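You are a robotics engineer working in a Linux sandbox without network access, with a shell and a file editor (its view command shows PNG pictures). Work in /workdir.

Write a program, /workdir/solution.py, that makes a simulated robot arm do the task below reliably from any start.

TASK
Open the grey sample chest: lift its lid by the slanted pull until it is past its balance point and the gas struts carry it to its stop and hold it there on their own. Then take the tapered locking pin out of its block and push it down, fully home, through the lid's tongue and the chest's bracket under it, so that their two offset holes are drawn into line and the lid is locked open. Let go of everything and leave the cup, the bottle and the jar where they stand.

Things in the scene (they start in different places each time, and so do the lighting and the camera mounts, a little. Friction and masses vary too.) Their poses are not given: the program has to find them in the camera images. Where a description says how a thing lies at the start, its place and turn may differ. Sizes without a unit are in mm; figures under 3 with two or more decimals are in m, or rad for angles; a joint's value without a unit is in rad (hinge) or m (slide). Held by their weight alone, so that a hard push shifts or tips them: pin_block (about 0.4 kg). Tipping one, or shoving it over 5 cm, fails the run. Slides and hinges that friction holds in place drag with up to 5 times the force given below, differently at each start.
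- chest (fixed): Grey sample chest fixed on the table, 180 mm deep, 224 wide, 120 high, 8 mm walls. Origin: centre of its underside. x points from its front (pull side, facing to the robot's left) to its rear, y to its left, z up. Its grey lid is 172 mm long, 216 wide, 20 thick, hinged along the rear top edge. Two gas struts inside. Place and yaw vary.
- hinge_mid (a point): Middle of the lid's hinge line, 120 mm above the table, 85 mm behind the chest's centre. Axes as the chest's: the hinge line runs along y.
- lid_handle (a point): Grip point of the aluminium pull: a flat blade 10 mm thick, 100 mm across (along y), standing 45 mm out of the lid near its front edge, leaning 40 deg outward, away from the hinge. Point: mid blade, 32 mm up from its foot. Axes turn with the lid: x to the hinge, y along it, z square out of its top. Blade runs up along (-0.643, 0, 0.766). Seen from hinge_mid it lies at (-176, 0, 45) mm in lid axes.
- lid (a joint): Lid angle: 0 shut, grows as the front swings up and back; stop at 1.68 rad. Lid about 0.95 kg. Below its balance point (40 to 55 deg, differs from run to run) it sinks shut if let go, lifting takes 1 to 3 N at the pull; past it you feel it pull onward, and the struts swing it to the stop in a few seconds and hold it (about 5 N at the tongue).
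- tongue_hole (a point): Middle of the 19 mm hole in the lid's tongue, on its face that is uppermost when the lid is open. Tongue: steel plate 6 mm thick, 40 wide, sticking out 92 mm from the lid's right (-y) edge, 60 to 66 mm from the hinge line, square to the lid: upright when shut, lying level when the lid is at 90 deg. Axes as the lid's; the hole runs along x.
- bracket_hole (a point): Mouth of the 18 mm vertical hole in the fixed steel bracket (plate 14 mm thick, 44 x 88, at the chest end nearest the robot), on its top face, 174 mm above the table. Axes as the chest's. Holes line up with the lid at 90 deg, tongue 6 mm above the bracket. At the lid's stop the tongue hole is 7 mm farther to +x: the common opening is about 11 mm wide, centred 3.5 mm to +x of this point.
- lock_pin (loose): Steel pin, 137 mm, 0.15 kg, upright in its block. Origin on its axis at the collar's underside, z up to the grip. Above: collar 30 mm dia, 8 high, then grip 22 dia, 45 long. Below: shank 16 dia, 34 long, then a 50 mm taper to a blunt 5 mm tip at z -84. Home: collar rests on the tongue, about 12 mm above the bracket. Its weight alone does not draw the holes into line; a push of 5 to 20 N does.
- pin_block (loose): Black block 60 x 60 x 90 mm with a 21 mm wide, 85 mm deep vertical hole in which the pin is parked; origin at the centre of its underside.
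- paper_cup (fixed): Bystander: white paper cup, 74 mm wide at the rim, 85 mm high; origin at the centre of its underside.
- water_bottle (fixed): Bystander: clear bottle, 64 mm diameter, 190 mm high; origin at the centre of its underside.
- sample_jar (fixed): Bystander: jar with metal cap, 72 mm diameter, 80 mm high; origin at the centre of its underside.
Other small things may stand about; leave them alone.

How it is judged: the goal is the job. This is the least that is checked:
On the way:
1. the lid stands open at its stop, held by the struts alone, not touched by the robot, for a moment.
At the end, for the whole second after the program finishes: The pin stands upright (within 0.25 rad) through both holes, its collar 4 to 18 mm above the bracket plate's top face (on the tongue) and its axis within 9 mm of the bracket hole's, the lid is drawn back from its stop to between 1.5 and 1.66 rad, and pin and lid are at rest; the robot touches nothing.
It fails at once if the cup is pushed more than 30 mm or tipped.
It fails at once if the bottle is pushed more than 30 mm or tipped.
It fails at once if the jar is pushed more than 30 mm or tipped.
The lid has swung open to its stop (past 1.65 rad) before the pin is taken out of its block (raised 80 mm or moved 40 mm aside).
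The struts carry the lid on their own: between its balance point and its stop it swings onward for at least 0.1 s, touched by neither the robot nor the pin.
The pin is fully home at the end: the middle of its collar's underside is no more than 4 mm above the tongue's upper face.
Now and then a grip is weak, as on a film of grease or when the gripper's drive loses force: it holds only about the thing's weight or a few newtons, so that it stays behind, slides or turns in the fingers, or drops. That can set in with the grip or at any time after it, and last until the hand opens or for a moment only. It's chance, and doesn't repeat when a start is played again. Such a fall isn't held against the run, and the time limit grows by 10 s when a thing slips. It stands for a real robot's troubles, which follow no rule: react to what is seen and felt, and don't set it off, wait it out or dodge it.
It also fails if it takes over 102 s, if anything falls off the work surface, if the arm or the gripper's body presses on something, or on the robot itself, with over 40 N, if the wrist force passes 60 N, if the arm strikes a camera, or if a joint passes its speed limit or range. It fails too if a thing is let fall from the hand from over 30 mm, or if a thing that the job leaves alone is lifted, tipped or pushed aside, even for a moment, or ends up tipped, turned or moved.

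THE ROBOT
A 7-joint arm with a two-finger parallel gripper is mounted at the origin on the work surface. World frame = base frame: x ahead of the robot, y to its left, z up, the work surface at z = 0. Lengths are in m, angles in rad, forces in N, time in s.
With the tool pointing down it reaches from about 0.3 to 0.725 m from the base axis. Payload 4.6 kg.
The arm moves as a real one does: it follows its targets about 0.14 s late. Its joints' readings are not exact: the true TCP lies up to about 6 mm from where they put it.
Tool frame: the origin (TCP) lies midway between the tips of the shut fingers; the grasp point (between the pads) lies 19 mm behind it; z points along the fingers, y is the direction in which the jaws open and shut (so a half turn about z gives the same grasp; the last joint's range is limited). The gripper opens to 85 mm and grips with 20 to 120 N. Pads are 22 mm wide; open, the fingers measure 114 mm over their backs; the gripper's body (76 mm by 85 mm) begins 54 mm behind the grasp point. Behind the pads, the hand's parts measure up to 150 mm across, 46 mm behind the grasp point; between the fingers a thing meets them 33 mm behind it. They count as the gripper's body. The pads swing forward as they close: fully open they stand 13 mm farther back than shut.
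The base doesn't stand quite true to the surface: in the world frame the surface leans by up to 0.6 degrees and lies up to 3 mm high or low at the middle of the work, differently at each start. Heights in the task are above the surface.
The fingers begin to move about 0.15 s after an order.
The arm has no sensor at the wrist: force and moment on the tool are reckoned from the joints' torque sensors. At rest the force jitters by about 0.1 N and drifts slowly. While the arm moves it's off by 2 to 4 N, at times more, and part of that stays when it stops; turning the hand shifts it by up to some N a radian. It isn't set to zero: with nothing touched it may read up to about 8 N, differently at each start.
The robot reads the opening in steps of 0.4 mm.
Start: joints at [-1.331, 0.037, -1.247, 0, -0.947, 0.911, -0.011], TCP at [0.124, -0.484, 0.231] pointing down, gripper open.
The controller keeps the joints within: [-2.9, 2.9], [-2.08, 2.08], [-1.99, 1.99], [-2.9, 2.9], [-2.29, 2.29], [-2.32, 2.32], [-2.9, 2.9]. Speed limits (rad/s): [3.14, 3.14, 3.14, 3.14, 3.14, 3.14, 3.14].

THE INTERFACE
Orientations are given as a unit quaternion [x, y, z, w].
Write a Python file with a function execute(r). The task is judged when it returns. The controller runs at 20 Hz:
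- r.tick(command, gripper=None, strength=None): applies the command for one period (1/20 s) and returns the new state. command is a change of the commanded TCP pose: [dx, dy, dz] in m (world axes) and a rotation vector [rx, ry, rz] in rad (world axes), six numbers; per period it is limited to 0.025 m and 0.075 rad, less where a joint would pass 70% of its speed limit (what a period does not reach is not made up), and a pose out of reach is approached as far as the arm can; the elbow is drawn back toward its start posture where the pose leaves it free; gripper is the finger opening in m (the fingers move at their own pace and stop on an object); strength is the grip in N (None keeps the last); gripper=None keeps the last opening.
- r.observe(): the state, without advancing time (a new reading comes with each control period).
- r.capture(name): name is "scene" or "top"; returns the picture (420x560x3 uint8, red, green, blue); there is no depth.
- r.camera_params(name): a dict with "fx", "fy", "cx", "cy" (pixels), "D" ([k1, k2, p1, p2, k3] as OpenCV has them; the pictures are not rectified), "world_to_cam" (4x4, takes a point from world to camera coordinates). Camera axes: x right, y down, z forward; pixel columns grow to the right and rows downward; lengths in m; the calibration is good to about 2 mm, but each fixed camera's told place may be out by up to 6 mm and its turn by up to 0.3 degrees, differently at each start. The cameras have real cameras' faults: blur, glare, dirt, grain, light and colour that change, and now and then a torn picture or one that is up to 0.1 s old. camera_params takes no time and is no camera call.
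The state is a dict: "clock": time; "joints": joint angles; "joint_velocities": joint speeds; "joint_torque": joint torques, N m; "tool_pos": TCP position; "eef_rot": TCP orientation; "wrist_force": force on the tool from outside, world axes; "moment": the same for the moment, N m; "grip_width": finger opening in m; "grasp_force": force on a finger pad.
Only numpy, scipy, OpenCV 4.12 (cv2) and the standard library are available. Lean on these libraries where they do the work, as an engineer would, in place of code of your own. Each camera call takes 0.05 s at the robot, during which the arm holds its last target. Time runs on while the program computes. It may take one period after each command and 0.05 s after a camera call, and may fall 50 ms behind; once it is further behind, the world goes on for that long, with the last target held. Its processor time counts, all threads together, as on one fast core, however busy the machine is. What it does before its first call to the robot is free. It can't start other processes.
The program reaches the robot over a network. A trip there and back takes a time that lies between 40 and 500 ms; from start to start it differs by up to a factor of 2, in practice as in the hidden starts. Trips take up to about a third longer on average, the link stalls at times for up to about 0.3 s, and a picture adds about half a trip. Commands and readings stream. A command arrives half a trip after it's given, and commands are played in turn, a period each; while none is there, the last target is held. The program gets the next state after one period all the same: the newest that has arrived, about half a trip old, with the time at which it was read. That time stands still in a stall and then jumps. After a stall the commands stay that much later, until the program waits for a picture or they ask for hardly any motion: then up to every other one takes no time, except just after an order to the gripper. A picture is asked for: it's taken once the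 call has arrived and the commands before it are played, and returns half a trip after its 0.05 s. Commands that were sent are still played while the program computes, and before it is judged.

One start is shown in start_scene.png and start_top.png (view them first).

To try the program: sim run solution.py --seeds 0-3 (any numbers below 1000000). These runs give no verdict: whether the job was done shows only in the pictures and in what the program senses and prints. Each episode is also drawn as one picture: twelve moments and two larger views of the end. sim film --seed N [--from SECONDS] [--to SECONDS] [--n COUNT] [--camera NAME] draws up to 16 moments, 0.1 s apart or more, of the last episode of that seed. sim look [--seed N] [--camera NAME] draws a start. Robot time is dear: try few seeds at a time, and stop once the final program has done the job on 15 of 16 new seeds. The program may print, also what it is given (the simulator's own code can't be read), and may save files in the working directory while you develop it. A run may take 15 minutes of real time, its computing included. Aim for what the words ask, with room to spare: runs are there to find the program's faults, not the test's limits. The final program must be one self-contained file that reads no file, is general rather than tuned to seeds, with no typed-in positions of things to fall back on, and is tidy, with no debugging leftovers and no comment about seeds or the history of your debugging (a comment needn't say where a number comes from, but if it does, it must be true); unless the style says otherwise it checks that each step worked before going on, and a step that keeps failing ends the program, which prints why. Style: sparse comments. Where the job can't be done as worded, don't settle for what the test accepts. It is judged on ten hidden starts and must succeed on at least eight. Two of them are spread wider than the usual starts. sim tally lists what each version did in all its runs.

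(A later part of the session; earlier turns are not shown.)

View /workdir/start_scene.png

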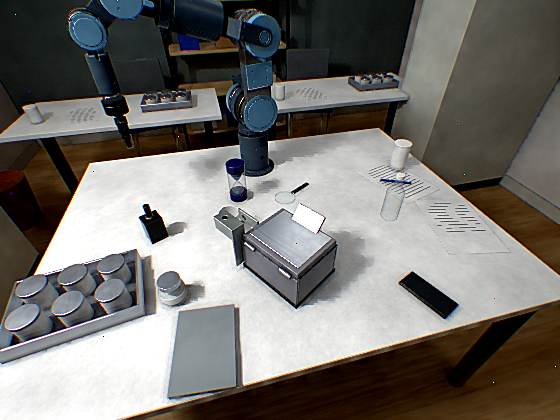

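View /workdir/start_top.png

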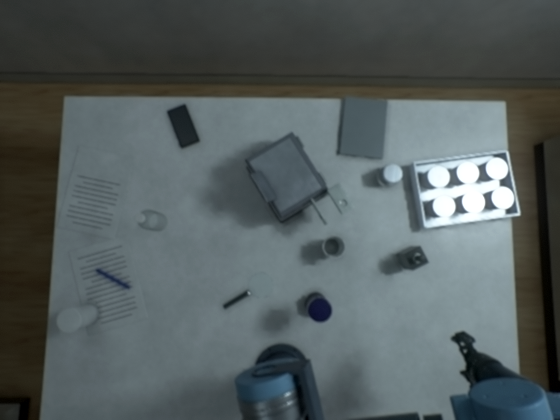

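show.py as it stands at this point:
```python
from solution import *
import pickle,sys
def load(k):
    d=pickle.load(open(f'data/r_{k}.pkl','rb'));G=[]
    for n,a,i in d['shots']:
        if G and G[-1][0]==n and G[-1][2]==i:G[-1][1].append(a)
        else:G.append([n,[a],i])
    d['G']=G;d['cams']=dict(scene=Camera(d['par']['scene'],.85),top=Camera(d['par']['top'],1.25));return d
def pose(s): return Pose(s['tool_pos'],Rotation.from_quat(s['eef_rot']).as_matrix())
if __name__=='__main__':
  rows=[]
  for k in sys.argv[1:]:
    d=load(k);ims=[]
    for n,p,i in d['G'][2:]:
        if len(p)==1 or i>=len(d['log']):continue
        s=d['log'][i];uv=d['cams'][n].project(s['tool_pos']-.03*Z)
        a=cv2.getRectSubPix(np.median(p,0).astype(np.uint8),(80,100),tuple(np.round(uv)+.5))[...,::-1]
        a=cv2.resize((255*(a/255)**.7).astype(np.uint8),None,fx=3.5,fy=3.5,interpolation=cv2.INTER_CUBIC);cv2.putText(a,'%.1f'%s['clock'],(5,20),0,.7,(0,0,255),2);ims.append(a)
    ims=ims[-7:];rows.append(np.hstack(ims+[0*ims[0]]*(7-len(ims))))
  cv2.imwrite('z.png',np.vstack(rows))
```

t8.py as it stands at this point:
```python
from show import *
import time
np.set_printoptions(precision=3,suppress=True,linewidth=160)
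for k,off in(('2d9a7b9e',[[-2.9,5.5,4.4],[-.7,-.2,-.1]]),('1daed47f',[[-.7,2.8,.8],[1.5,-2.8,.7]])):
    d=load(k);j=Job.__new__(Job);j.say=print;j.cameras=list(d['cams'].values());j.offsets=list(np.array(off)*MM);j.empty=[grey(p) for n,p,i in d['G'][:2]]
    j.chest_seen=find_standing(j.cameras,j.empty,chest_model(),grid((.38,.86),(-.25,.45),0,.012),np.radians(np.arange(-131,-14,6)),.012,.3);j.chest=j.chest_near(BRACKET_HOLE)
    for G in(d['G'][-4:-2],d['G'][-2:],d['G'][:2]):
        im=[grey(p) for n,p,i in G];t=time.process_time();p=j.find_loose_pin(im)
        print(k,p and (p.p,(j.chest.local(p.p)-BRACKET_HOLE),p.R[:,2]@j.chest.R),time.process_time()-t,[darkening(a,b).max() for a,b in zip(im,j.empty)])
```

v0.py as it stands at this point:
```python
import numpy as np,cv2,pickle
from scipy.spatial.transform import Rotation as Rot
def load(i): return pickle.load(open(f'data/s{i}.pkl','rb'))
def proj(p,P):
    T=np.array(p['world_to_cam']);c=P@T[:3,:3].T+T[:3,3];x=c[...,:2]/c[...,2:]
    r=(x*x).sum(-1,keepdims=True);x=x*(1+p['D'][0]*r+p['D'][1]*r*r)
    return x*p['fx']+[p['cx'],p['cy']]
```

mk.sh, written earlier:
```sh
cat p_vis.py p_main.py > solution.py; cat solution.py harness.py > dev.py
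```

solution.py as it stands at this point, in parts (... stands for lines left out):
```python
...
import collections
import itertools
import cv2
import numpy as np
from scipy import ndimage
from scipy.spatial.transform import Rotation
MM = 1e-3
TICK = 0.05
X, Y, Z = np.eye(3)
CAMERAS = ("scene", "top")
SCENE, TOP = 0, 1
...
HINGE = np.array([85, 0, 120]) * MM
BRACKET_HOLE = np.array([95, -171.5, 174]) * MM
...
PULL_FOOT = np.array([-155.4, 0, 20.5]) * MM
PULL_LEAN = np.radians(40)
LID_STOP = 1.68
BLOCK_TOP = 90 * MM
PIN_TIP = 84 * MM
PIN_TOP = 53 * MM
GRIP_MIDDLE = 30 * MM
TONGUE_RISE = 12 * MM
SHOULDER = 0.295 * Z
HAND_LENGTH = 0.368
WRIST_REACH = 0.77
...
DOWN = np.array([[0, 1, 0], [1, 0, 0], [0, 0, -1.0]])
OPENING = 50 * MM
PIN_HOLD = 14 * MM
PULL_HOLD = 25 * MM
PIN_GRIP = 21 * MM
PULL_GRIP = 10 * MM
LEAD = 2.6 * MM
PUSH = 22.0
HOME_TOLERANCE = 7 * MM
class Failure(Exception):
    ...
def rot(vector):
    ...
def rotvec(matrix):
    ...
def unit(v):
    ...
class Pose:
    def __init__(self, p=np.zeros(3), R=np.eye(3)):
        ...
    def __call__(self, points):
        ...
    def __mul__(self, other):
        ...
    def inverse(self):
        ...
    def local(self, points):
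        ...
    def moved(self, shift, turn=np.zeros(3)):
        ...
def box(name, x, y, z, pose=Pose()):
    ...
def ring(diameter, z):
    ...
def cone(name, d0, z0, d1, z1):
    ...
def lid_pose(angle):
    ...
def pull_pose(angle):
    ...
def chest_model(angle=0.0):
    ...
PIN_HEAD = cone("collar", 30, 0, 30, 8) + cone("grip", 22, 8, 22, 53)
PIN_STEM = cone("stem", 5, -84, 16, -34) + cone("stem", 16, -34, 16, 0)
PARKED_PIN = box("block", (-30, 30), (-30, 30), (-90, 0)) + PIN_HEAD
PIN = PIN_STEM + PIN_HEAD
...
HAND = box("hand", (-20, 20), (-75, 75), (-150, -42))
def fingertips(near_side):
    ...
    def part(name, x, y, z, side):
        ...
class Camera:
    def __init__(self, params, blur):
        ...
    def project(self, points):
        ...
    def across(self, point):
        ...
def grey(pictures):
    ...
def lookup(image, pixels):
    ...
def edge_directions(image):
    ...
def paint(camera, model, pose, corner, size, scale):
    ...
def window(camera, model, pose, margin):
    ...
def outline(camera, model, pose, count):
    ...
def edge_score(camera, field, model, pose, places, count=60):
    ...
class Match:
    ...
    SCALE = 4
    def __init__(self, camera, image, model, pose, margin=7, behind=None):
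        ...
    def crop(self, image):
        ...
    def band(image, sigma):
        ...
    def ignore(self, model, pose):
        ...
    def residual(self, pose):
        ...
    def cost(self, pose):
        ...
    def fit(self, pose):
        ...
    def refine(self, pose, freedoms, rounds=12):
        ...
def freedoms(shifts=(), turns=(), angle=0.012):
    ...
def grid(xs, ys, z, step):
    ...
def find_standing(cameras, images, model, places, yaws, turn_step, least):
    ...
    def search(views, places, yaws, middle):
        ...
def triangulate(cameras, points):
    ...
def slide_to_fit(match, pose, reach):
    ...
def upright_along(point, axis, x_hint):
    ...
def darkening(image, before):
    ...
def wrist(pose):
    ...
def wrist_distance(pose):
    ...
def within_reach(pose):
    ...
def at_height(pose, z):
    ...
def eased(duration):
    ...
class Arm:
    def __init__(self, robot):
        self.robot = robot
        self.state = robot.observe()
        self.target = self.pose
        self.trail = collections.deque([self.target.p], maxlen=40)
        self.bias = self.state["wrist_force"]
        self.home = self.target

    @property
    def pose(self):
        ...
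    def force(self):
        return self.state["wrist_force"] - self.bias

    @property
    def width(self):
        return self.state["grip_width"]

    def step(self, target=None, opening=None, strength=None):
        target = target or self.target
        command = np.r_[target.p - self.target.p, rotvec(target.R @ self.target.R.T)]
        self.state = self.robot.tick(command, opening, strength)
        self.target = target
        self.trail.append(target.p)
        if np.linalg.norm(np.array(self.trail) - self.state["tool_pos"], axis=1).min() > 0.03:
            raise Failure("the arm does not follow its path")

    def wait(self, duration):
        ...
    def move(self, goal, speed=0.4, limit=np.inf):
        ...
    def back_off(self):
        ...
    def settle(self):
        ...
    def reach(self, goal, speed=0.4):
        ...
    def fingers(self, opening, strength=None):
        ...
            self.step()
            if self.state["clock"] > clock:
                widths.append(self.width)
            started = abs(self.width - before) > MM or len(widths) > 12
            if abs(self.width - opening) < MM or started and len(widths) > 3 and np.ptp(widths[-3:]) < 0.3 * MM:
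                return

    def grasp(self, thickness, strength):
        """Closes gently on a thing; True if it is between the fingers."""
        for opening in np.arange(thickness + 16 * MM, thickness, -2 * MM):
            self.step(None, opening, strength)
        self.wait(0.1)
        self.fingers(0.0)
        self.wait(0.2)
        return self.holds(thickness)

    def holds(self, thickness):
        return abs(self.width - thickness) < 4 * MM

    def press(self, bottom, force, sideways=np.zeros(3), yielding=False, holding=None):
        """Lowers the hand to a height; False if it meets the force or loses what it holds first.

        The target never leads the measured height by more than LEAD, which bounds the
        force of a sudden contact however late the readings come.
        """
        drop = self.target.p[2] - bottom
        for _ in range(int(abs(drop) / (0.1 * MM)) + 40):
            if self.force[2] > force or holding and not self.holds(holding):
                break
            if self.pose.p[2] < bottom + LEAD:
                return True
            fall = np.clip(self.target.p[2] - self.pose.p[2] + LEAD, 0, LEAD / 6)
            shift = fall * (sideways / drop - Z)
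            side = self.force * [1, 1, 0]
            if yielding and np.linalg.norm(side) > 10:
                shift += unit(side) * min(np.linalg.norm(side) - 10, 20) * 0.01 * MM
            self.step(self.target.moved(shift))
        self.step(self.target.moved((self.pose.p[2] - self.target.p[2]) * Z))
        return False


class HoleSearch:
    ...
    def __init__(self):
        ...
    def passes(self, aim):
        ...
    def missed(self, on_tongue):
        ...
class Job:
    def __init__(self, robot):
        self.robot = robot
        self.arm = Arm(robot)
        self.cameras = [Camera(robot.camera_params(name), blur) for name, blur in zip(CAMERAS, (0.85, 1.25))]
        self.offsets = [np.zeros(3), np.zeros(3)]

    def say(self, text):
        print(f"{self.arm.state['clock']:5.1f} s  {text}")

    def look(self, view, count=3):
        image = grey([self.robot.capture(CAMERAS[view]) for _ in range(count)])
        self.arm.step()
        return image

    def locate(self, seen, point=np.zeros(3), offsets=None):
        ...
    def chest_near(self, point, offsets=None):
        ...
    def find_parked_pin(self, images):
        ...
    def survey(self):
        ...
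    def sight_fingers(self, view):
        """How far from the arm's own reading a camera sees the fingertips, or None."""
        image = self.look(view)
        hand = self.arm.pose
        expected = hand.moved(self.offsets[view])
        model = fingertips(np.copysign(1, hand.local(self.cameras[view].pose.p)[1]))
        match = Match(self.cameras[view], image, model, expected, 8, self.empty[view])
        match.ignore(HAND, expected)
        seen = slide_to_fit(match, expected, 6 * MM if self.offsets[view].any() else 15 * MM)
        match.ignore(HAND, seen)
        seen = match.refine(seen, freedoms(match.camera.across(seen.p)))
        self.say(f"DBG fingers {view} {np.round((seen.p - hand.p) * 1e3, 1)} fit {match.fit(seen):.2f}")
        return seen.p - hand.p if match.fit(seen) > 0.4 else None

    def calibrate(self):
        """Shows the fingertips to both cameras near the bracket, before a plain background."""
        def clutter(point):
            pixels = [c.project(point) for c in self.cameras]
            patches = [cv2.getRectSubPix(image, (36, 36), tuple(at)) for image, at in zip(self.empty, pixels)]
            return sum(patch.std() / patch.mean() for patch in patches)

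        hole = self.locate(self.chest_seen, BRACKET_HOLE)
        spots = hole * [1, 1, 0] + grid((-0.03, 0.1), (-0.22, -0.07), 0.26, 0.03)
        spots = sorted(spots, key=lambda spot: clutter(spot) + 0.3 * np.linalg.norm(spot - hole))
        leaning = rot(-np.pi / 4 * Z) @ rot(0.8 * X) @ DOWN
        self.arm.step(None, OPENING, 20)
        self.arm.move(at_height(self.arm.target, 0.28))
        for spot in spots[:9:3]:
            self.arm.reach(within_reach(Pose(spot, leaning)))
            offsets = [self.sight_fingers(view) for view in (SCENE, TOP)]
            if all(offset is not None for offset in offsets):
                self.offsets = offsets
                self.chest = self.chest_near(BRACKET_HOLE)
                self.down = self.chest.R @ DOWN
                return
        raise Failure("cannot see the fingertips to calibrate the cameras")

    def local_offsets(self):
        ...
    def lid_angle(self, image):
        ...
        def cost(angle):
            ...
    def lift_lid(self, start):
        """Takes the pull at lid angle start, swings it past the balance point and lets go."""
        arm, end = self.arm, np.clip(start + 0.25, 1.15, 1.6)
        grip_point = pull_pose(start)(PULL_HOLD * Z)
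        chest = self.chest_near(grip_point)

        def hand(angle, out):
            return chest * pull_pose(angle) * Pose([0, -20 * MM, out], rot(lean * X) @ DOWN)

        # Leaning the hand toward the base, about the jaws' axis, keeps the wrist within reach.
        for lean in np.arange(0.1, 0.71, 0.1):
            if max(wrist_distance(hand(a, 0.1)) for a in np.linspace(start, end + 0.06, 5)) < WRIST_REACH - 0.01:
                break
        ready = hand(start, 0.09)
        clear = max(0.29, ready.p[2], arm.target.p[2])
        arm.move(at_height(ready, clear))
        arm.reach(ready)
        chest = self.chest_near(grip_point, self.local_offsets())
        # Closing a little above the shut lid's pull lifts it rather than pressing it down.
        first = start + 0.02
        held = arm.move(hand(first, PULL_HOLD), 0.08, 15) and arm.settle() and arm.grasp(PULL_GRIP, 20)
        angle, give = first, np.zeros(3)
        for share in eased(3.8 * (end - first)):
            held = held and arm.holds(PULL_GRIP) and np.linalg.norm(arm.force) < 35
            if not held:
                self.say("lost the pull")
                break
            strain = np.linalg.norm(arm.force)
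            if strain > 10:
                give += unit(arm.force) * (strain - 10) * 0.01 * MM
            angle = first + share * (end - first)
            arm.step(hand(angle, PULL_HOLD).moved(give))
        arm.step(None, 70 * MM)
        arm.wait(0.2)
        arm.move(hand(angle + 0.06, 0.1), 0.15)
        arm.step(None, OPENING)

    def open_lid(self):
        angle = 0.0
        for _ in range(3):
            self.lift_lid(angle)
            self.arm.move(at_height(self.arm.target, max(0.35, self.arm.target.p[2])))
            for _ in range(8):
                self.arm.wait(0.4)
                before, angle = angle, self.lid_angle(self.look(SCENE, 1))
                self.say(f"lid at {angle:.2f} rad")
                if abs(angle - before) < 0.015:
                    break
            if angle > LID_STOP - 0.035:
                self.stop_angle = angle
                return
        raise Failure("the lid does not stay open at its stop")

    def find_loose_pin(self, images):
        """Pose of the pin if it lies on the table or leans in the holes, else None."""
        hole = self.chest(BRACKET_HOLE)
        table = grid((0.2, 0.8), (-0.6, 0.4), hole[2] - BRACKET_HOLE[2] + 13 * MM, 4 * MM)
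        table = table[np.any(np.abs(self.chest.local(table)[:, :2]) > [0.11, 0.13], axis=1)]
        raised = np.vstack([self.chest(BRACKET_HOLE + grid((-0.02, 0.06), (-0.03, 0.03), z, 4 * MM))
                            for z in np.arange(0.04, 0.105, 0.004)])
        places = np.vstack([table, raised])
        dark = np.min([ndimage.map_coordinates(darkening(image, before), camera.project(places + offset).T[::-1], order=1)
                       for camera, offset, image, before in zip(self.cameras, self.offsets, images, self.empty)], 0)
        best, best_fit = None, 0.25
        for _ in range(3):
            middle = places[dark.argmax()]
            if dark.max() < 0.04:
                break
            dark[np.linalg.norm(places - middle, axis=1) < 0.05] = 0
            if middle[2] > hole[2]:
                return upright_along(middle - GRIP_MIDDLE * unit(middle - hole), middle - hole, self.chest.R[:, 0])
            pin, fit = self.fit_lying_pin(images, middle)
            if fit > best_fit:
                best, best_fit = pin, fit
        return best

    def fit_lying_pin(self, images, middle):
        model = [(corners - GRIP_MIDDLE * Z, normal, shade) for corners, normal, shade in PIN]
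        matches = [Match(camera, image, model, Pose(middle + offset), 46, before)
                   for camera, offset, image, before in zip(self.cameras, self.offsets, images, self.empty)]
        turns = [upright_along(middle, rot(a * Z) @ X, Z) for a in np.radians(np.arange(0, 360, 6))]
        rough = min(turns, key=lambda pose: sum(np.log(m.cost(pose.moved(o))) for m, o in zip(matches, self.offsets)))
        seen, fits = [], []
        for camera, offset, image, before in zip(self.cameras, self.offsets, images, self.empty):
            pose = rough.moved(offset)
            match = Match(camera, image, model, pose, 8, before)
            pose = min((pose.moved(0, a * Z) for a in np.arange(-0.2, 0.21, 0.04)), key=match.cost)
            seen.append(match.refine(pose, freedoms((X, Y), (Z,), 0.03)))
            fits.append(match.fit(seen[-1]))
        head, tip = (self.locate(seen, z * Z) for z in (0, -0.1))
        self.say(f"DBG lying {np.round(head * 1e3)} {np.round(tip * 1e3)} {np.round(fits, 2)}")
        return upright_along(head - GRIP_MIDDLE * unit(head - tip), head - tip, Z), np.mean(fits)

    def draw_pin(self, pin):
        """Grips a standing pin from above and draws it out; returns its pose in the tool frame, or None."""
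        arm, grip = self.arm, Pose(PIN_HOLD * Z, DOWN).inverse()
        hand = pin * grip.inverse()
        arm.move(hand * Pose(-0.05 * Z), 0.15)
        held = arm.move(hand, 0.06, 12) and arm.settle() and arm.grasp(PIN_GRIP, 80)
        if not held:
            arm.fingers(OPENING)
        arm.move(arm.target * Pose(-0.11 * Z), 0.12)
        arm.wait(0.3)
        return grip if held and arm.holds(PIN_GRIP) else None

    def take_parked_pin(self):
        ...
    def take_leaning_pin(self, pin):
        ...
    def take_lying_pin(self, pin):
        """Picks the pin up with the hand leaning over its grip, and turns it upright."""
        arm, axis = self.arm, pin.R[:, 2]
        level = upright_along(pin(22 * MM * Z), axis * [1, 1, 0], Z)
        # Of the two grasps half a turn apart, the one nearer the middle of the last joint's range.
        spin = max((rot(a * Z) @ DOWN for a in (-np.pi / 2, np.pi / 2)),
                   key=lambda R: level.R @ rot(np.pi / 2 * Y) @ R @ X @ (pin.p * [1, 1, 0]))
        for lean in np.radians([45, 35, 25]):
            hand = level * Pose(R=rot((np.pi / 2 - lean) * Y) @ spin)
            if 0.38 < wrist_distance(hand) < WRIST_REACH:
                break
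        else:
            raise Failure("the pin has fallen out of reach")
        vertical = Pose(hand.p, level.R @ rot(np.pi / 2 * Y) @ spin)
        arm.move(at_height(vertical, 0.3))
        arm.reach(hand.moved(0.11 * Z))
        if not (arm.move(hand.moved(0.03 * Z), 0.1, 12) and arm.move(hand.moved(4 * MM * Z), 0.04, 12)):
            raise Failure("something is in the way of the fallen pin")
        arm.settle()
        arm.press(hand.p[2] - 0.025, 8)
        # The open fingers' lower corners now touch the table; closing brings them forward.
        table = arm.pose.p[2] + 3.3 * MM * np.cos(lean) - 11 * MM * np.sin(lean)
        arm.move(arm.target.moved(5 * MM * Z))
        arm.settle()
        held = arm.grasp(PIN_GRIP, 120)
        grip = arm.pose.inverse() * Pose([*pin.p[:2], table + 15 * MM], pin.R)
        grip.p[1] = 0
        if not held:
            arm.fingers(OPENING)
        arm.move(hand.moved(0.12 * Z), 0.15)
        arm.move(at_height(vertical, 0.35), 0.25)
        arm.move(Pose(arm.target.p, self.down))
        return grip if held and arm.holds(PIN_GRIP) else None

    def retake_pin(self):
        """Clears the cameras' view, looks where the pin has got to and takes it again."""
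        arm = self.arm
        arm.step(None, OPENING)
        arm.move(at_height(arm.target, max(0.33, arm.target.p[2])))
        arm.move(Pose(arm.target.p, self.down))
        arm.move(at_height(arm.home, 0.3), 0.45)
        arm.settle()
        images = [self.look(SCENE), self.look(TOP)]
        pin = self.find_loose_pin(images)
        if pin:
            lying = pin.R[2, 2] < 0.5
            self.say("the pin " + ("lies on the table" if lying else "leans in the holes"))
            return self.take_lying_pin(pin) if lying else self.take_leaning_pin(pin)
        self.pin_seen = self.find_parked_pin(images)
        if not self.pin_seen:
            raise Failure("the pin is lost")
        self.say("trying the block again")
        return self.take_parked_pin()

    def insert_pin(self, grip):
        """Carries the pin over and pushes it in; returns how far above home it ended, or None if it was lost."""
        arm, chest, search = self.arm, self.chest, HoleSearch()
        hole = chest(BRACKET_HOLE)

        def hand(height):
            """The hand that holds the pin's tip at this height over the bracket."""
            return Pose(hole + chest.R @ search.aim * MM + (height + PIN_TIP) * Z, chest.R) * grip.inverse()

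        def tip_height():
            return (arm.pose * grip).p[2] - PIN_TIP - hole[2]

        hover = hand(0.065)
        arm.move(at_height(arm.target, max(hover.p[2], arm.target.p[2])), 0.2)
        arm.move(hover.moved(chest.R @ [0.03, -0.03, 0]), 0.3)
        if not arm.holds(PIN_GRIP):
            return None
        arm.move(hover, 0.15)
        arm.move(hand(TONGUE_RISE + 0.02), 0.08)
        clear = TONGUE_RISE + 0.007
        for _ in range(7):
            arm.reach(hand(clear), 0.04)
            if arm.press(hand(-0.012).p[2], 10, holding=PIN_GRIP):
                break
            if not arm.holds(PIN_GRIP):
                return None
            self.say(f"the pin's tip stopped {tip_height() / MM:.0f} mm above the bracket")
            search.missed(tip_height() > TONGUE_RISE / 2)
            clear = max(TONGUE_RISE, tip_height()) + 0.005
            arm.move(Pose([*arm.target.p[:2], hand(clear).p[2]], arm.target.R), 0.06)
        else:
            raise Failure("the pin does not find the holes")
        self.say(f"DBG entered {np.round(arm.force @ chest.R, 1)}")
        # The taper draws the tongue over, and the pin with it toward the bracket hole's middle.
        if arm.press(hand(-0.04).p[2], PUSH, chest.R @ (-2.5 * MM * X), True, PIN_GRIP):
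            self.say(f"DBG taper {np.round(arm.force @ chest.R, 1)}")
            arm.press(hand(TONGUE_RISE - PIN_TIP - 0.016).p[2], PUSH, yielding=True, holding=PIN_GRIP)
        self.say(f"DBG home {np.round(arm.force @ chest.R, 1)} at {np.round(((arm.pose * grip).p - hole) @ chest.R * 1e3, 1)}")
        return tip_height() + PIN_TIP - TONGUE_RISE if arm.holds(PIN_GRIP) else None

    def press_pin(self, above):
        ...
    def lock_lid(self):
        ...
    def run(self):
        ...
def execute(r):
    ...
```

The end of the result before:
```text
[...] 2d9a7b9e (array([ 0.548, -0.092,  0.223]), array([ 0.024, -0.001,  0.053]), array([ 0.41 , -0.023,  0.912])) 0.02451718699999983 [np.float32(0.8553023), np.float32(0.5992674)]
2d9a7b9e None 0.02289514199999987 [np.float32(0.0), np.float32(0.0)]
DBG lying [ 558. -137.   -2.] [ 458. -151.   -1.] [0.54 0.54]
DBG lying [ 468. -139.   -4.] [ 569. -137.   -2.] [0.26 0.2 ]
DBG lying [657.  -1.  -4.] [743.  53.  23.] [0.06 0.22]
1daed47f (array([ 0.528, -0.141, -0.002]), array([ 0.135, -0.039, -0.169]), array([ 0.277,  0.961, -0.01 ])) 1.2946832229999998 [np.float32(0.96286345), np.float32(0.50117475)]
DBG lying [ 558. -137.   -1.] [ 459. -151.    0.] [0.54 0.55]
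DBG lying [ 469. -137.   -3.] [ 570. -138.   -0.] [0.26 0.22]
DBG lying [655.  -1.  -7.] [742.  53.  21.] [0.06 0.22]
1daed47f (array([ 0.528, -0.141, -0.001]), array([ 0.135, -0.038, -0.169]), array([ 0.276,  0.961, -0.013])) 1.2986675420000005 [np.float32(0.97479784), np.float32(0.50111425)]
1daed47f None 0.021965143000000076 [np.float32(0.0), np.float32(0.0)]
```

```bash
cd /workdir; cat > t9.py <<'E'
from show import *
d=load('1daed47f');ims=[];off=np.array([[-.7,2.8,.8],[1.5,-2.8,.7]])*MM
for (n,p,i),o in zip(d['G'][-2:],off):
  c=d['cams'][n];pin=upright_along(np.array([.528,-.141,-.001])+o,np.array([100,14,0.]),Z)
  uv=np.round(c.project(pin(-.015*Z)));a=cv2.getRectSubPix(np.mean(p,0).astype(np.uint8),(61,61),tuple(uv))[...,::-1]
  a=cv2.resize((255*(a/a.max())**.6).astype(np.uint8),None,fx=12,fy=12,interpolation=cv2.INTER_CUBIC)
  for D,z in((22,53),(22,8),(30,8),(30,0),(16,-34),(5,-84)):
    cv2.polylines(a,[np.round((c.project(pin(ring(D,z)))-uv+30.5)*12).astype(np.int32)],True,(0,0,255))
  ims.append(a)
cv2.imwrite('z.png',np.hstack(ims))
E
python3 t9.py
```

View /workdir/z.png

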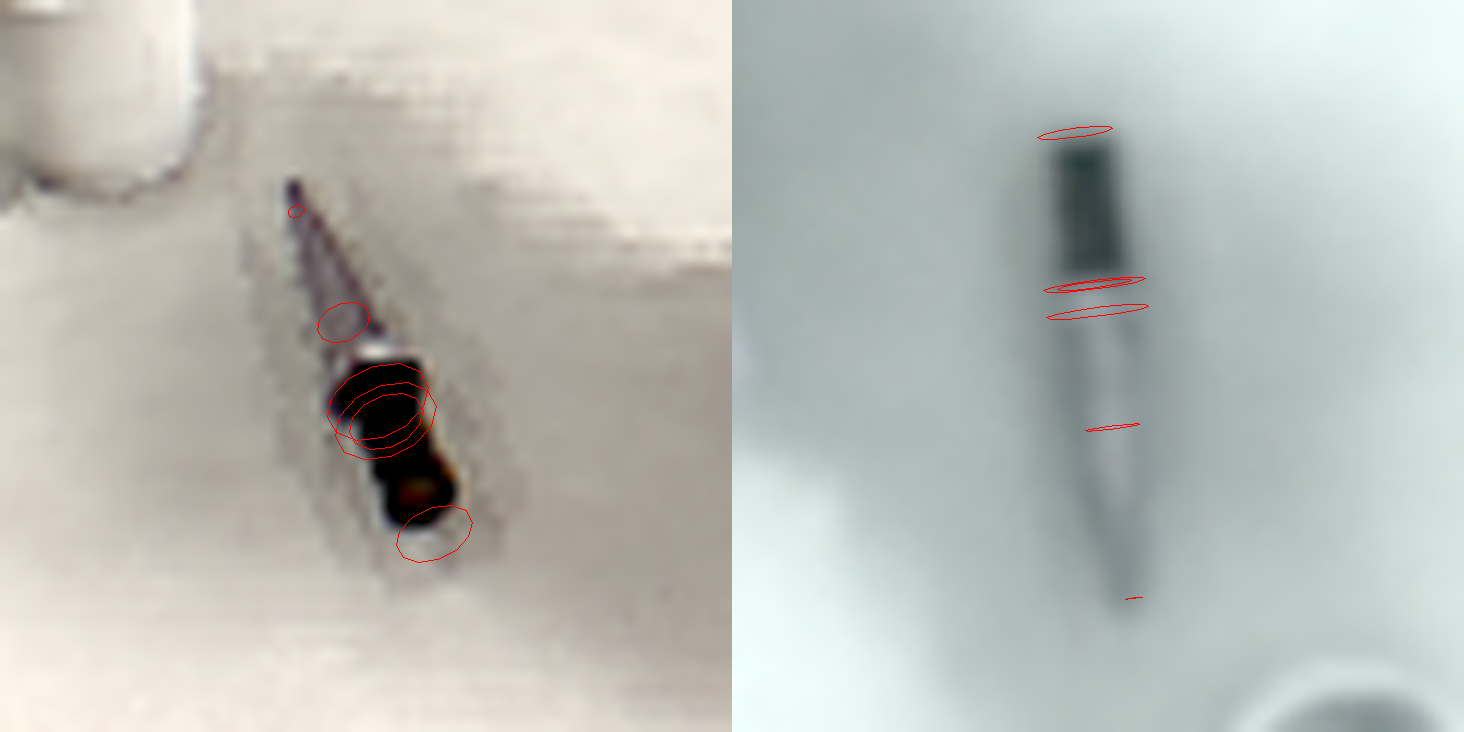

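```bash
cd /workdir; python3 - <<'E'
s=open('p_main.py').read()
s=s.replace('''            pose = min((pose.moved(0, a * Z) for a in np.arange(-0.2, 0.21, 0.04)), key=match.cost)
            seen.append(match.refine(pose, freedoms((X, Y), (Z,), 0.03)))
''','''            pose = min((pose.moved(0, a * Z) for a in np.arange(-0.2, 0.21, 0.04)), key=match.cost)
            pose = slide_to_fit(match, pose, 12 * MM)
            turns = (Z, pose.R[:, 1]) if camera is self.cameras[SCENE] else (Z,)
            seen.append(match.refine(pose, freedoms(camera.across(pose.p), turns, 0.03)))
''').replace("match = Match(camera, image, model, pose, 8, before)","match = Match(camera, image, model, pose, 10, before)")
open('p_main.py','w').write(s)
E
sh mk.sh; OMP_NUM_THREADS=1 python3 t8.py
```

```text
2d9a7b9e (array([ 0.548, -0.092,  0.223]), array([ 0.024, -0.001,  0.053]), array([ 0.41 , -0.023,  0.912])) 0.023893285999999847 [np.float32(0.85380155), np.float32(0.6047035)]
2d9a7b9e (array([ 0.548, -0.092,  0.223]), array([ 0.024, -0.001,  0.053]), array([ 0.41 , -0.023,  0.912])) 0.02255931099999975 [np.float32(0.8553023), np.float32(0.5992674)]
2d9a7b9e None 0.022041948000000033 [np.float32(0.0), np.float32(0.0)]
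DBG lying [ 556. -138.   10.] [ 458. -152.    8.] [0.69 0.53]
DBG lying [ 468. -135.   -5.] [ 568. -138.    2.] [0.25 0.21]
DBG lying [658.  -2.  -8.] [741.  45.  22.] [0.06 0.2 ]
1daed47f (array([ 0.526, -0.142,  0.01 ]), array([ 0.135, -0.041, -0.158]), array([0.275, 0.961, 0.029])) 1.3765426200000004 [np.float32(0.96286345), np.float32(0.50117475)]
DBG lying [ 556. -138.   11.] [ 458. -151.    9.] [0.7  0.54]
DBG lying [ 469. -135.   -5.] [ 569. -138.    1.] [0.27 0.22]
DBG lying [655.  -2. -11.] [739.  45.  19.] [0.06 0.19]
1daed47f (array([ 0.526, -0.142,  0.01 ]), array([ 0.134, -0.04 , -0.157]), array([0.286, 0.958, 0.012])) 1.2581190269999993 [np.float32(0.97479784), np.float32(0.50111425)]
1daed47f None 0.016063274000000405 [np.float32(0.0), np.float32(0.0)]
```

```bash
cd /workdir; python3 - <<'E'
s=open('p_main.py').read()
a=s.index("        best, best_fit = None, 0.25");b=s.index("    def fit_lying_pin")
s=s[:a]+'''        best, best_fit = None, 0.3
        for _ in range(4):
            middle = places[dark.argmax()]
            if dark.max() < 0.04:
                break
            self.say(f"DBG dark {dark.max():.2f} {np.round(middle * 1e3)}")
            dark[np.linalg.norm(places - middle, axis=1) < 0.04] = 0
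            pin, fit = (self.fit_leaning_pin if middle[2] > hole[2] else self.fit_lying_pin)(images, middle)
            if fit > best_fit:
                best, best_fit = pin, fit
        return best

    def fit_leaning_pin(self, images, middle):
        def through_holes(point):
            axis = unit(point - self.chest(BRACKET_HOLE + 2 * MM * X))
            return upright_along(point - GRIP_MIDDLE * axis, axis, self.chest.R[:, 0])

        seen, fits = [], []
        for camera, offset, image in zip(self.cameras, self.offsets, images):
            pose = through_holes(middle).moved(offset)
            match = Match(camera, image, PIN_HEAD, pose, 3)
            seen.append(slide_to_fit(match, pose, 6 * MM))
            fits.append(match.fit(seen[-1]))
        self.say(f"DBG leaning {np.round(self.locate(seen, GRIP_MIDDLE * Z) * 1e3)} {np.round(fits, 2)}")
        return through_holes(self.locate(seen, GRIP_MIDDLE * Z)), np.mean(fits)

'''+s[b:]
open('p_main.py','w').write(s)
E
sh mk.sh; cat >> t8.py <<'E'
    if k=='1daed47f':
        im=[grey(p) for n,p,i in d['G'][-2:]]
        for q in([0,0,.045],[.02,0,.08],[0,.028,.1],[-.02,.028,.06]): j.fit_leaning_pin(im,j.chest(BRACKET_HOLE+q))
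E
OMP_NUM_THREADS=1 python3 t8.py
cat > inj.py <<'E'

_ins=Job.insert_pin;_draw=Job.draw_pin;_lift=Job.lift_lid;_step=Arm.step;_n={}
def once(k):
    if k in MODE and k not in _n: _n[k]=1;print('INJECT',k);return True
def ins(self,grip):
    arm=self.arm;hole=self.chest(BRACKET_HOLE)
    def hand(h): return Pose(hole+self.chest.R@[.0035,0,0]+(h+PIN_TIP)*Z,self.chest.R)*grip.inverse()
    if once('hole'):
        arm.move(at_height(arm.target,hand(.06).p[2]));arm.move(hand(.06));arm.reach(hand(.016),.08);arm.press(hand(-.002).p[2],9);arm.fingers(.085)
        arm.move(arm.target.moved(.1*Z),.15);return None
    if once('table'):
        p=Pose([*SPOT,.12],rot(.35*np.array(FALL))@self.down);arm.move(at_height(p,.25));arm.move(p);arm.reach(p.moved(-.012*Z));arm.press(.09,5);arm.fingers(.085);arm.move(arm.target.moved(.15*Z));return None
    if once('miss'): grip=Pose(grip.p+[.002,.009,0],grip.R)
    if once('slid'): grip=Pose(grip.p-[0,0,.012],grip.R)
    return _ins(self,grip)
def draw(self,pin):
    if once('stay'): self.arm.move(self.arm.target.moved(.03*Z));return None
    return _draw(self,pin)
def step(self,target=None,opening=None,strength=None):
    if 'lid' in MODE and self.holds(PULL_GRIP) and self.state['grasp_force']>10 and self.pose.p[2]>.18 and once('lid'): opening=.03
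    return _step(self,target,opening,strength)
Job.insert_pin=ins;Job.draw_pin=draw;Arm.step=step
E
cat > inj.sh <<'E'
(cat solution.py; echo "MODE='$1'.split();SPOT=${3:-0};FALL=${4:-0}"; cat inj.py harness.py) > inj_$2.py; sim run inj_$2.py --seeds $2 | grep -v "DBG fingers"
E
sh inj.sh table 3 "(.5,-.17)" "(0,1,0)"; sh inj.sh hole 7; sh inj.sh "lid miss slid" 8;  sh inj.sh "stay" 9
```

```text
DBG dark 0.37 [ 550. -104.  251.]
DBG leaning [ 547. -102.  247.] [0.45 0.56]
DBG dark 0.37 [ 553. -100.  211.]
DBG leaning [552. -99. 208.] [0.04 0.56]
DBG dark 0.14 [652. -68.  10.]
DBG lying [669. -69.  19.] [ 577. -102.   18.] [0.01 0.1 ]
DBG dark 0.07 [616. -88.  10.]
DBG lying [618. -87.   2.] [ 522. -108.   -1.] [0.01 0.11]
2d9a7b9e (array([ 0.546, -0.09 ,  0.219]), array([ 0.021, -0.003,  0.048]), array([ 0.372, -0.049,  0.927])) 1.217995739 [np.float32(0.85380155), np.float32(0.6047035)]
DBG dark 0.37 [ 550. -104.  251.]
DBG leaning [ 547. -102.  247.] [0.44 0.56]
DBG dark 0.37 [ 553. -100.  211.]
DBG leaning [552. -99. 209.] [0.04 0.56]
DBG dark 0.14 [656. -68.  10.]
DBG lying [669. -68.  16.] [ 577. -102.   23.] [0.01 0.09]
DBG dark 0.07 [620. -88.  10.]
DBG lying [620. -86.   9.] [717. -76.  30.] [0.02 0.11]
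2d9a7b9e (array([ 0.546, -0.09 ,  0.219]), array([ 0.021, -0.002,  0.048]), array([ 0.374, -0.048,  0.926])) 1.3710659499999998 [np.float32(0.8553023), np.float32(0.5992674)]
2d9a7b9e None 0.021962410000000432 [np.float32(0.0), np.float32(0.0)]
DBG dark 0.40 [ 560. -136.    7.]
DBG lying [ 556. -138.   10.] [ 458. -152.    8.] [0.69 0.53]
DBG dark 0.12 [ 460. -148.    7.]
DBG lying [ 468. -135.   -5.] [ 568. -138.    2.] [0.25 0.21]
DBG dark 0.11 [660.  -4.   7.]
DBG lying [658.  -2.  -8.] [741.  45.  22.] [0.06 0.2 ]
DBG dark 0.10 [700.  16.   7.]
DBG lying [672.  17. -38.] [765.  69. -35.] [0.05 0.15]
1daed47f (array([ 0.526, -0.142,  0.01 ]), array([ 0.135, -0.041, -0.158]), array([0.275, 0.961, 0.029])) 2.4159505669999994 [np.float32(0.96286345), np.float32(0.50117475)]
DBG dark 0.41 [ 560. -136.    7.]
DBG lying [ 556. -138.   11.] [ 458. -151.    9.] [0.7  0.54]
DBG dark 0.12 [ 460. -148.    7.]
DBG lying [ 469. -135.   -5.] [ 569. -138.    1.] [0.27 0.22]
DBG dark 0.11 [660.  -4.   7.]
DBG lying [655.  -2. -11.] [739.  45.  19.] [0.06 0.19]
DBG dark 0.10 [700.  16.   7.]
DBG lying [671.  17. -38.] [764.  68. -36.] [0.05 0.15]
1daed47f (array([ 0.526, -0.142,  0.01 ]), array([ 0.134, -0.04 , -0.157]), array([0.286, 0.958, 0.012])) 2.333492011999999 [np.float32(0.97479784), np.float32(0.50111425)]
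1daed47f None 0.02110222000000128 [np.float32(0.0), np.float32(0.0)]
DBG leaning [510.  -8. 214.] [0.28 0.44]
DBG leaning [508. -24. 239.] [0.09 0.23]
DBG leaning [531.  10. 248.] [0.13 0.18]
DBG leaning [536.  19. 236.] [0.07 0.23]
seed 3: ran (86.04 s, 2.79 s of it while the program computed)
  peaks (forces smoothed over 0.04 s; joint_speed as a share of its limit): {'wrist_N': 29.97, 'joint_speed': 0.5}
  printed:
    KEY 1daed47f
     23.4 s  lid at 1.67 rad
     24.3 s  lid at 1.67 rad
    INJECT table
     39.4 s  the pin is not in the fingers
     44.8 s  DBG dark 0.42 [ 560. -136.    7.]
     44.8 s  DBG lying [ 556. -138.   11.] [ 458. -151.    9.] [0.68 0.52]
     44.8 s  DBG dark 0.11 [660.  -4.   7.]
     44.8 s  DBG lying [658.  -1.  -7.] [740.  44.  22.] [0.05 0.2 ]
     44.8 s  DBG dark 0.11 [ 456. -148.    7.]
     44.8 s  DBG lying [ 502. -144.   31.] [ 598. -134.   36.] [0.26 0.38]
     44.8 s  DBG dark 0.10 [696.  16.   7.]
     44.8 s  DBG lying [671.  16. -37.] [763.  68. -35.] [0.05 0.17]
     44.8 s  the pin lies on the table
     72.0 s  DBG entered [-1.3 -0.3  1.3]
     76.5 s  DBG taper [-1.1  1.3  6.6]
     81.5 s  DBG home [-0.8 -1.  27.4] at [ 0.5 -0.2 14. ]
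     84.5 s  pin +2.0 mm from home, lid drawn back 0.04 rad
     84.5 s  the lid is locked open
    GRIP 16.8s:21N/10.0 21.6s:0N/12.2 31.2s:20N/21.4 31.4s:78N/20.3 38.4s:0N/26.2 57.4s:6N/50.2 57.5s:11N/50.2 57.7s:1N/50.2 58.8s:16N/21.4 59.0s:117N/18.1 81.9s:0N/24.4
seed 3 drawn, picture: /workdir/pics/film_26_3.png
1 run
seed 7: ran (81.4 s, 3.3 s of it while the program computed)
  peaks (forces smoothed over 0.04 s; joint_speed as a share of its limit): {'wrist_N': 33.18, 'joint_speed': 0.54}
  printed:
    KEY 2d9a7b9e
     22.8 s  lid at 1.69 rad
     23.8 s  lid at 1.69 rad
    INJECT hole
     39.8 s  the pin is not in the fingers
     44.6 s  DBG dark 0.36 [552. -96. 215.]
     44.6 s  DBG leaning [551. -95. 226.] [0.16 0.55]
     44.6 s  DBG dark 0.35 [ 550. -104.  255.]
     44.6 s  DBG leaning [ 548. -101.  247.] [0.42 0.55]
     44.6 s  DBG dark 0.14 [652. -68.  10.]
     44.6 s  DBG lying [670. -68.  18.] [ 579. -100.   14.] [0.01 0.1 ]
     44.6 s  DBG dark 0.07 [616. -88.  10.]
     44.6 s  DBG lying [618. -87.   3.] [ 522. -108.   -2.] [0.01 0.11]
     44.6 s  the pin leans in the holes
     61.5 s  DBG entered [ 3.  -0.2  0.9]
     66.3 s  DBG taper [ 8.1 -1.2  1.7]
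     70.2 s  DBG home [  9.4 -11.4  26.8] at [ 1.4 -0.9 20.9]
     71.6 s  the pin stopped 9 mm from home; pressing on its head
     79.8 s  pin +1.4 mm from home, lid drawn back 0.04 rad
     79.8 s  the lid is locked open
    GRIP 16.1s:21N/9.6 21.0s:0N/12.2 30.5s:18N/21.4 30.6s:78N/20.3 38.4s:0N/31.0 51.6s:78N/19.9 70.6s:0N/23.6 77.2s:3N/0.0 77.4s:9N/-0.0 77.9s:1N/0.0
seed 7 drawn, picture: /workdir/pics/film_27_7.png
1 run
seed 8: stopped at 52.50 s: the force at the wrist passed 60 N (52.5 s, 2.52 s of it while the program computed)
  peaks (forces smoothed over 0.04 s; joint_speed as a share of its limit): {'wrist_N': 60.58, 'joint_speed': 0.48}
  printed:
    KEY 64b5d7ba
    INJECT lid
     19.1 s  lost the pull
     21.4 s  lid at 0.01 rad
     34.1 s  lid at 1.68 rad
     35.1 s  lid at 1.68 rad
    INJECT miss
    INJECT slid
    GRIP 16.8s:3N/24.4 17.2s:24N/10.0 19.1s:0N/15.9 27.4s:24N/10.0 32.3s:0N/11.1 43.4s:19N/21.4 43.5s:78N/20.3
seed 8 drawn, picture: /workdir/pics/film_28_8.png
1 run
seed 9: ran (75.08 s, 3.41 s of it while the program computed)
  peaks (forces smoothed over 0.04 s; joint_speed as a share of its limit): {'wrist_N': 31.92, 'joint_speed': 0.55}
  printed:
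    KEY bebc6bb2
     26.0 s  lid at 1.68 rad
     26.9 s  lid at 1.68 rad
    INJECT stay
     30.6 s  the pin is not in the fingers
     36.5 s  DBG dark 0.09 [ 459. -216.  210.]
     36.5 s  DBG leaning [ 462. -221.  218.] [0.1  0.27]
     36.5 s  DBG dark 0.08 [ 580. -296.    9.]
     36.5 s  DBG lying [ 581. -289.   -6.] [ 644. -225.  -19.] [0.   0.05]
     36.5 s  DBG dark 0.06 [ 644. -320.    9.]
     36.5 s  DBG lying [ 646. -337.  -13.] [ 695. -409.  -22.] [0.13 0.01]
     36.5 s  DBG dark 0.06 [ 624. -440.    9.]
     36.5 s  DBG lying [ 620. -430.   11.] [ 605. -334.    6.] [ 0.13 -0.02]
     36.5 s  trying the block again
     57.2 s  DBG entered [4.4 2.8 1. ]
     63.4 s  DBG taper [9.1 4.5 3.3]
     70.4 s  DBG home [ 4.2  1.9 24.7] at [ 2.5  0.6 11.2]
     73.4 s  pin -0.8 mm from home, lid drawn back 0.04 rad
     73.4 s  the lid is locked open
    GRIP 19.0s:4N/17.0 19.3s:22N/10.0 24.2s:0N/15.5 46.1s:20N/21.4 46.3s:78N/20.3 70.8s:0N/28.8
seed 9 drawn, picture: /workdir/pics/film_29_9.png
1 run
```

```bash
cd /workdir; python3 - <<'E'
import re
s=open('p_main.py').read()
s=re.sub(r' *self\.say\(f"DBG.*\n','',s)
s=s.replace('''        arm.move(hand(TONGUE_RISE + 0.02), 0.08)
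        clear = TONGUE_RISE + 0.007
''','''        # The guarded descent starts high enough for a pin that has slid down in the fingers.
        clear = TONGUE_RISE + 0.022
''').replace("arm.reach(hand(clear), 0.04)","arm.reach(hand(clear), 0.06)")
s=s.replace('''        for _ in range(int(abs(drop) / (0.1 * MM)) + 40):
            if self.force[2] > force or holding and not self.holds(holding):
                break
''','''        heights = collections.deque([np.inf], maxlen=30)
        while heights[0] - self.pose.p[2] > 0.3 * MM:
            heights.append(self.pose.p[2])
            if self.force[2] > force or holding and not self.holds(holding):
                break
''').replace('False if it meets the force or loses what it holds first.','False if it is stopped or loses what it holds first.')
s=s.replace('''        self.home = self.target

''','''        self.home = self.target
        self.pad_force = 0.0

''')
s=s.replace('''        target = target or self.target
''','''        target = target or self.target
        if opening is not None:
            self.pad_force = 0.0
        elif self.state["grasp_force"] < 0.6 * self.pad_force:
            self.say("the grip has weakened; squeezing harder")
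            strength, self.pad_force = 120, 0.0
''')
s=s.replace('''    def grasp(self, thickness, strength):
        """Closes gently on a thing; True if it is between the fingers."""
''','''    def grasp(self, thickness, strength, watch=False):
        """Closes gently on a thing; True if it is between the fingers. A watched grip is tightened if it weakens."""
''').replace('''        self.wait(0.2)
        return self.holds(thickness)''','''        self.wait(0.2)
        self.pad_force = strength if watch else 0.0
        return self.holds(thickness)''')
s=s.replace("arm.grasp(PIN_GRIP, 80)","arm.grasp(PIN_GRIP, 80, watch=True)").replace("arm.grasp(PIN_GRIP, 120)","arm.grasp(PIN_GRIP, 100, watch=True)")
s=s.replace("abs(self.width - thickness) < 4 * MM","abs(self.width - thickness) < 5 * MM")
s=s.replace('''    def say(self, text):
        print(f"{self.arm.state['clock']:5.1f} s  {text}")

''','').replace('''    def step(self, target''','''    def say(self, text):
        print(f"{self.state['clock']:5.1f} s  {text}")

    def step(self, target''')
s=s.replace('''        self.offsets = [np.zeros(3), np.zeros(3)]
''','''        self.offsets = [np.zeros(3), np.zeros(3)]
        self.say = self.arm.say
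''')
s=s.replace("None, 0.3\n","None, 0.38\n")
s=s.replace('''grid((-0.03, 0.1), (-0.22, -0.07), 0.26, 0.03)
        spots = sorted(spots, key=lambda spot: clutter(spot) + 0.3 * np.linalg.norm(spot - hole))
        leaning = rot(-np.pi / 4 * Z) @ rot(0.8 * X) @ DOWN
''','''grid((-0.03, 0.16), (-0.22, -0.07), 0.26, 0.03)
        leaning = rot(-np.pi / 4 * Z) @ rot(0.8 * X) @ DOWN
        spots = sorted((spot for spot in spots if wrist_distance(Pose(spot, leaning)) > 0.43),
                       key=lambda spot: clutter(spot) + 0.3 * np.linalg.norm(spot - hole))
''')
s=s.replace("1.15, 1.6)","1.15, 1.66)").replace("LID_STOP - 0.035","LID_STOP - 0.05")
s=s.replace('''                self.say(f"lid at {angle:.2f} rad")
                if abs(angle - before) < 0.015:
                    break
''','''                if abs(angle - before) < 0.015:
                    break
            self.say(f"lid at rest at {angle:.2f} rad")
''')
s=s.replace('''        arm.step(None, OPENING)
        arm.move(at_height(arm.target, max(0.33''','''        arm.fingers(OPENING)
        arm.move(at_height(arm.target, max(0.33''')
open('p_main.py','w').write(s)
E
sh mk.sh; cat > t10.py <<'E'
from solution import *
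from v0 import load
for i in range(12):
    d=load(i);cams=[Camera(d['par']['scene'],.85),Camera(d['par']['top'],1.25)];im=[grey(d[n][:3]) for n in('scene','top')];F=[edge_directions(a) for a in im]
    o=[];c=None
    for model,pl,yaws in((chest_model(),grid((.38,.86),(-.25,.45),0,.012),np.arange(-131,-14,6)),(PARKED_PIN,grid((.22,.8),(-.65,.2),BLOCK_TOP,.008),np.arange(0,90,15))):
        if c is not None: pl=pl[np.linalg.norm(pl-c,axis=1)>.2]
        s=np.max([sum(edge_score(cams[v],F[v],model,Pose(pl.mean(0),rot(np.radians(y)*Z)),pl) for v in(0,1))/2 for y in yaws],0)
        c=pl[s.argmax()];far=np.linalg.norm(pl-c,axis=1)>.05;o+=[round(s.max(),2),round(s[far].max(),2),pl[far][s[far].argmax()].round(2)]
    print(i,*o)
E
python3 t10.py; sh inj.sh "miss slid" 8; sh inj.sh table 10 "(.36,-.36)" "(.7,-.7,0)"
```

```text
0 0.46 0.21 [0.6 0.1 0. ] 0.4 0.23 [ 0.38 -0.19  0.09]
1 0.48 0.21 [ 0.85 -0.09  0.  ] 0.32 0.22 [ 0.62 -0.47  0.09]
2 0.61 0.21 [ 0.85 -0.11  0.  ] 0.45 0.21 [ 0.76 -0.22  0.09]
3 0.59 0.22 [0.66 0.11 0.  ] 0.46 0.26 [ 0.52 -0.    0.09]
4 0.59 0.24 [0.73 0.09 0.  ] 0.47 0.27 [ 0.34 -0.14  0.09]
5 0.66 0.24 [0.7  0.03 0.  ] 0.4 0.2 [ 0.35 -0.18  0.09]
6 0.52 0.24 [0.61 0.11 0.  ] 0.45 0.22 [ 0.39 -0.2   0.09]
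7 0.62 0.21 [0.7 0.  0. ] 0.43 0.23 [ 0.56 -0.07  0.09]
8 0.48 0.2 [ 0.85 -0.11  0.  ] 0.36 0.2 [ 0.35 -0.22  0.09]
9 0.51 0.22 [ 0.6  -0.11  0.  ] 0.43 0.19 [ 0.26 -0.22  0.09]
10 0.53 0.21 [0.74 0.03 0.  ] 0.45 0.22 [ 0.36 -0.17  0.09]
11 0.48 0.19 [0.4  0.19 0.  ] 0.37 0.26 [0.42 0.09 0.09]
seed 8: ran (78.84 s, 1.91 s of it while the program computed)
  peaks (forces smoothed over 0.04 s; joint_speed as a share of its limit): {'wrist_N': 25.41, 'joint_speed': 0.52}
  printed:
    KEY 64b5d7ba
     24.6 s  lid at rest at 1.68 rad
    INJECT miss
    INJECT slid
     41.7 s  the pin's tip stopped 25 mm above the bracket
     43.9 s  the pin's tip stopped 24 mm above the bracket
     67.7 s  the pin stopped 13 mm from home; pressing on its head
     77.2 s  pin +2.4 mm from home, lid drawn back 0.04 rad
     77.2 s  the lid is locked open
    GRIP 16.8s:25N/9.6 21.8s:0N/11.1 32.7s:19N/21.4 32.8s:78N/20.3 66.7s:0N/24.0 74.3s:4N/0.0 74.5s:9N/0.0 75.1s:1N/0.0
seed 8 drawn, picture: /workdir/pics/film_30_8.png
1 run
seed 10: stopped at 104.51 s: the arm or the gripper's body pressed on something with over 40 N (gripper body/arm wrist3 on lid_c13) (104.51 s, 4.38 s of it while the program computed)
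  peaks (forces smoothed over 0.04 s; joint_speed as a share of its limit): {'wrist_N': 44.57, 'joint_speed': 0.5}
  printed:
    KEY e028f44c
     26.5 s  lid at rest at 1.69 rad
    INJECT table
     42.1 s  the pin is not in the fingers
     48.5 s  the pin lies on the table
     60.9 s  the grip has weakened; squeezing harder
     91.2 s  pin -4.9 mm from home, lid drawn back 0.00 rad
     98.8 s  the pin lies on the table
    GRIP 18.7s:22N/9.6 23.7s:0N/12.2 33.6s:77N/20.3 41.0s:0N/24.0 59.0s:6N/50.2 59.2s:12N/50.2 59.4s:3N/50.2 60.5s:16N/21.4 60.7s:97N/19.2 60.9s:8N/21.8 61.3s:119N/18.1 88.4s:0N/24.0
seed 10 drawn, picture: /workdir/pics/film_31_10.png
1 run
```

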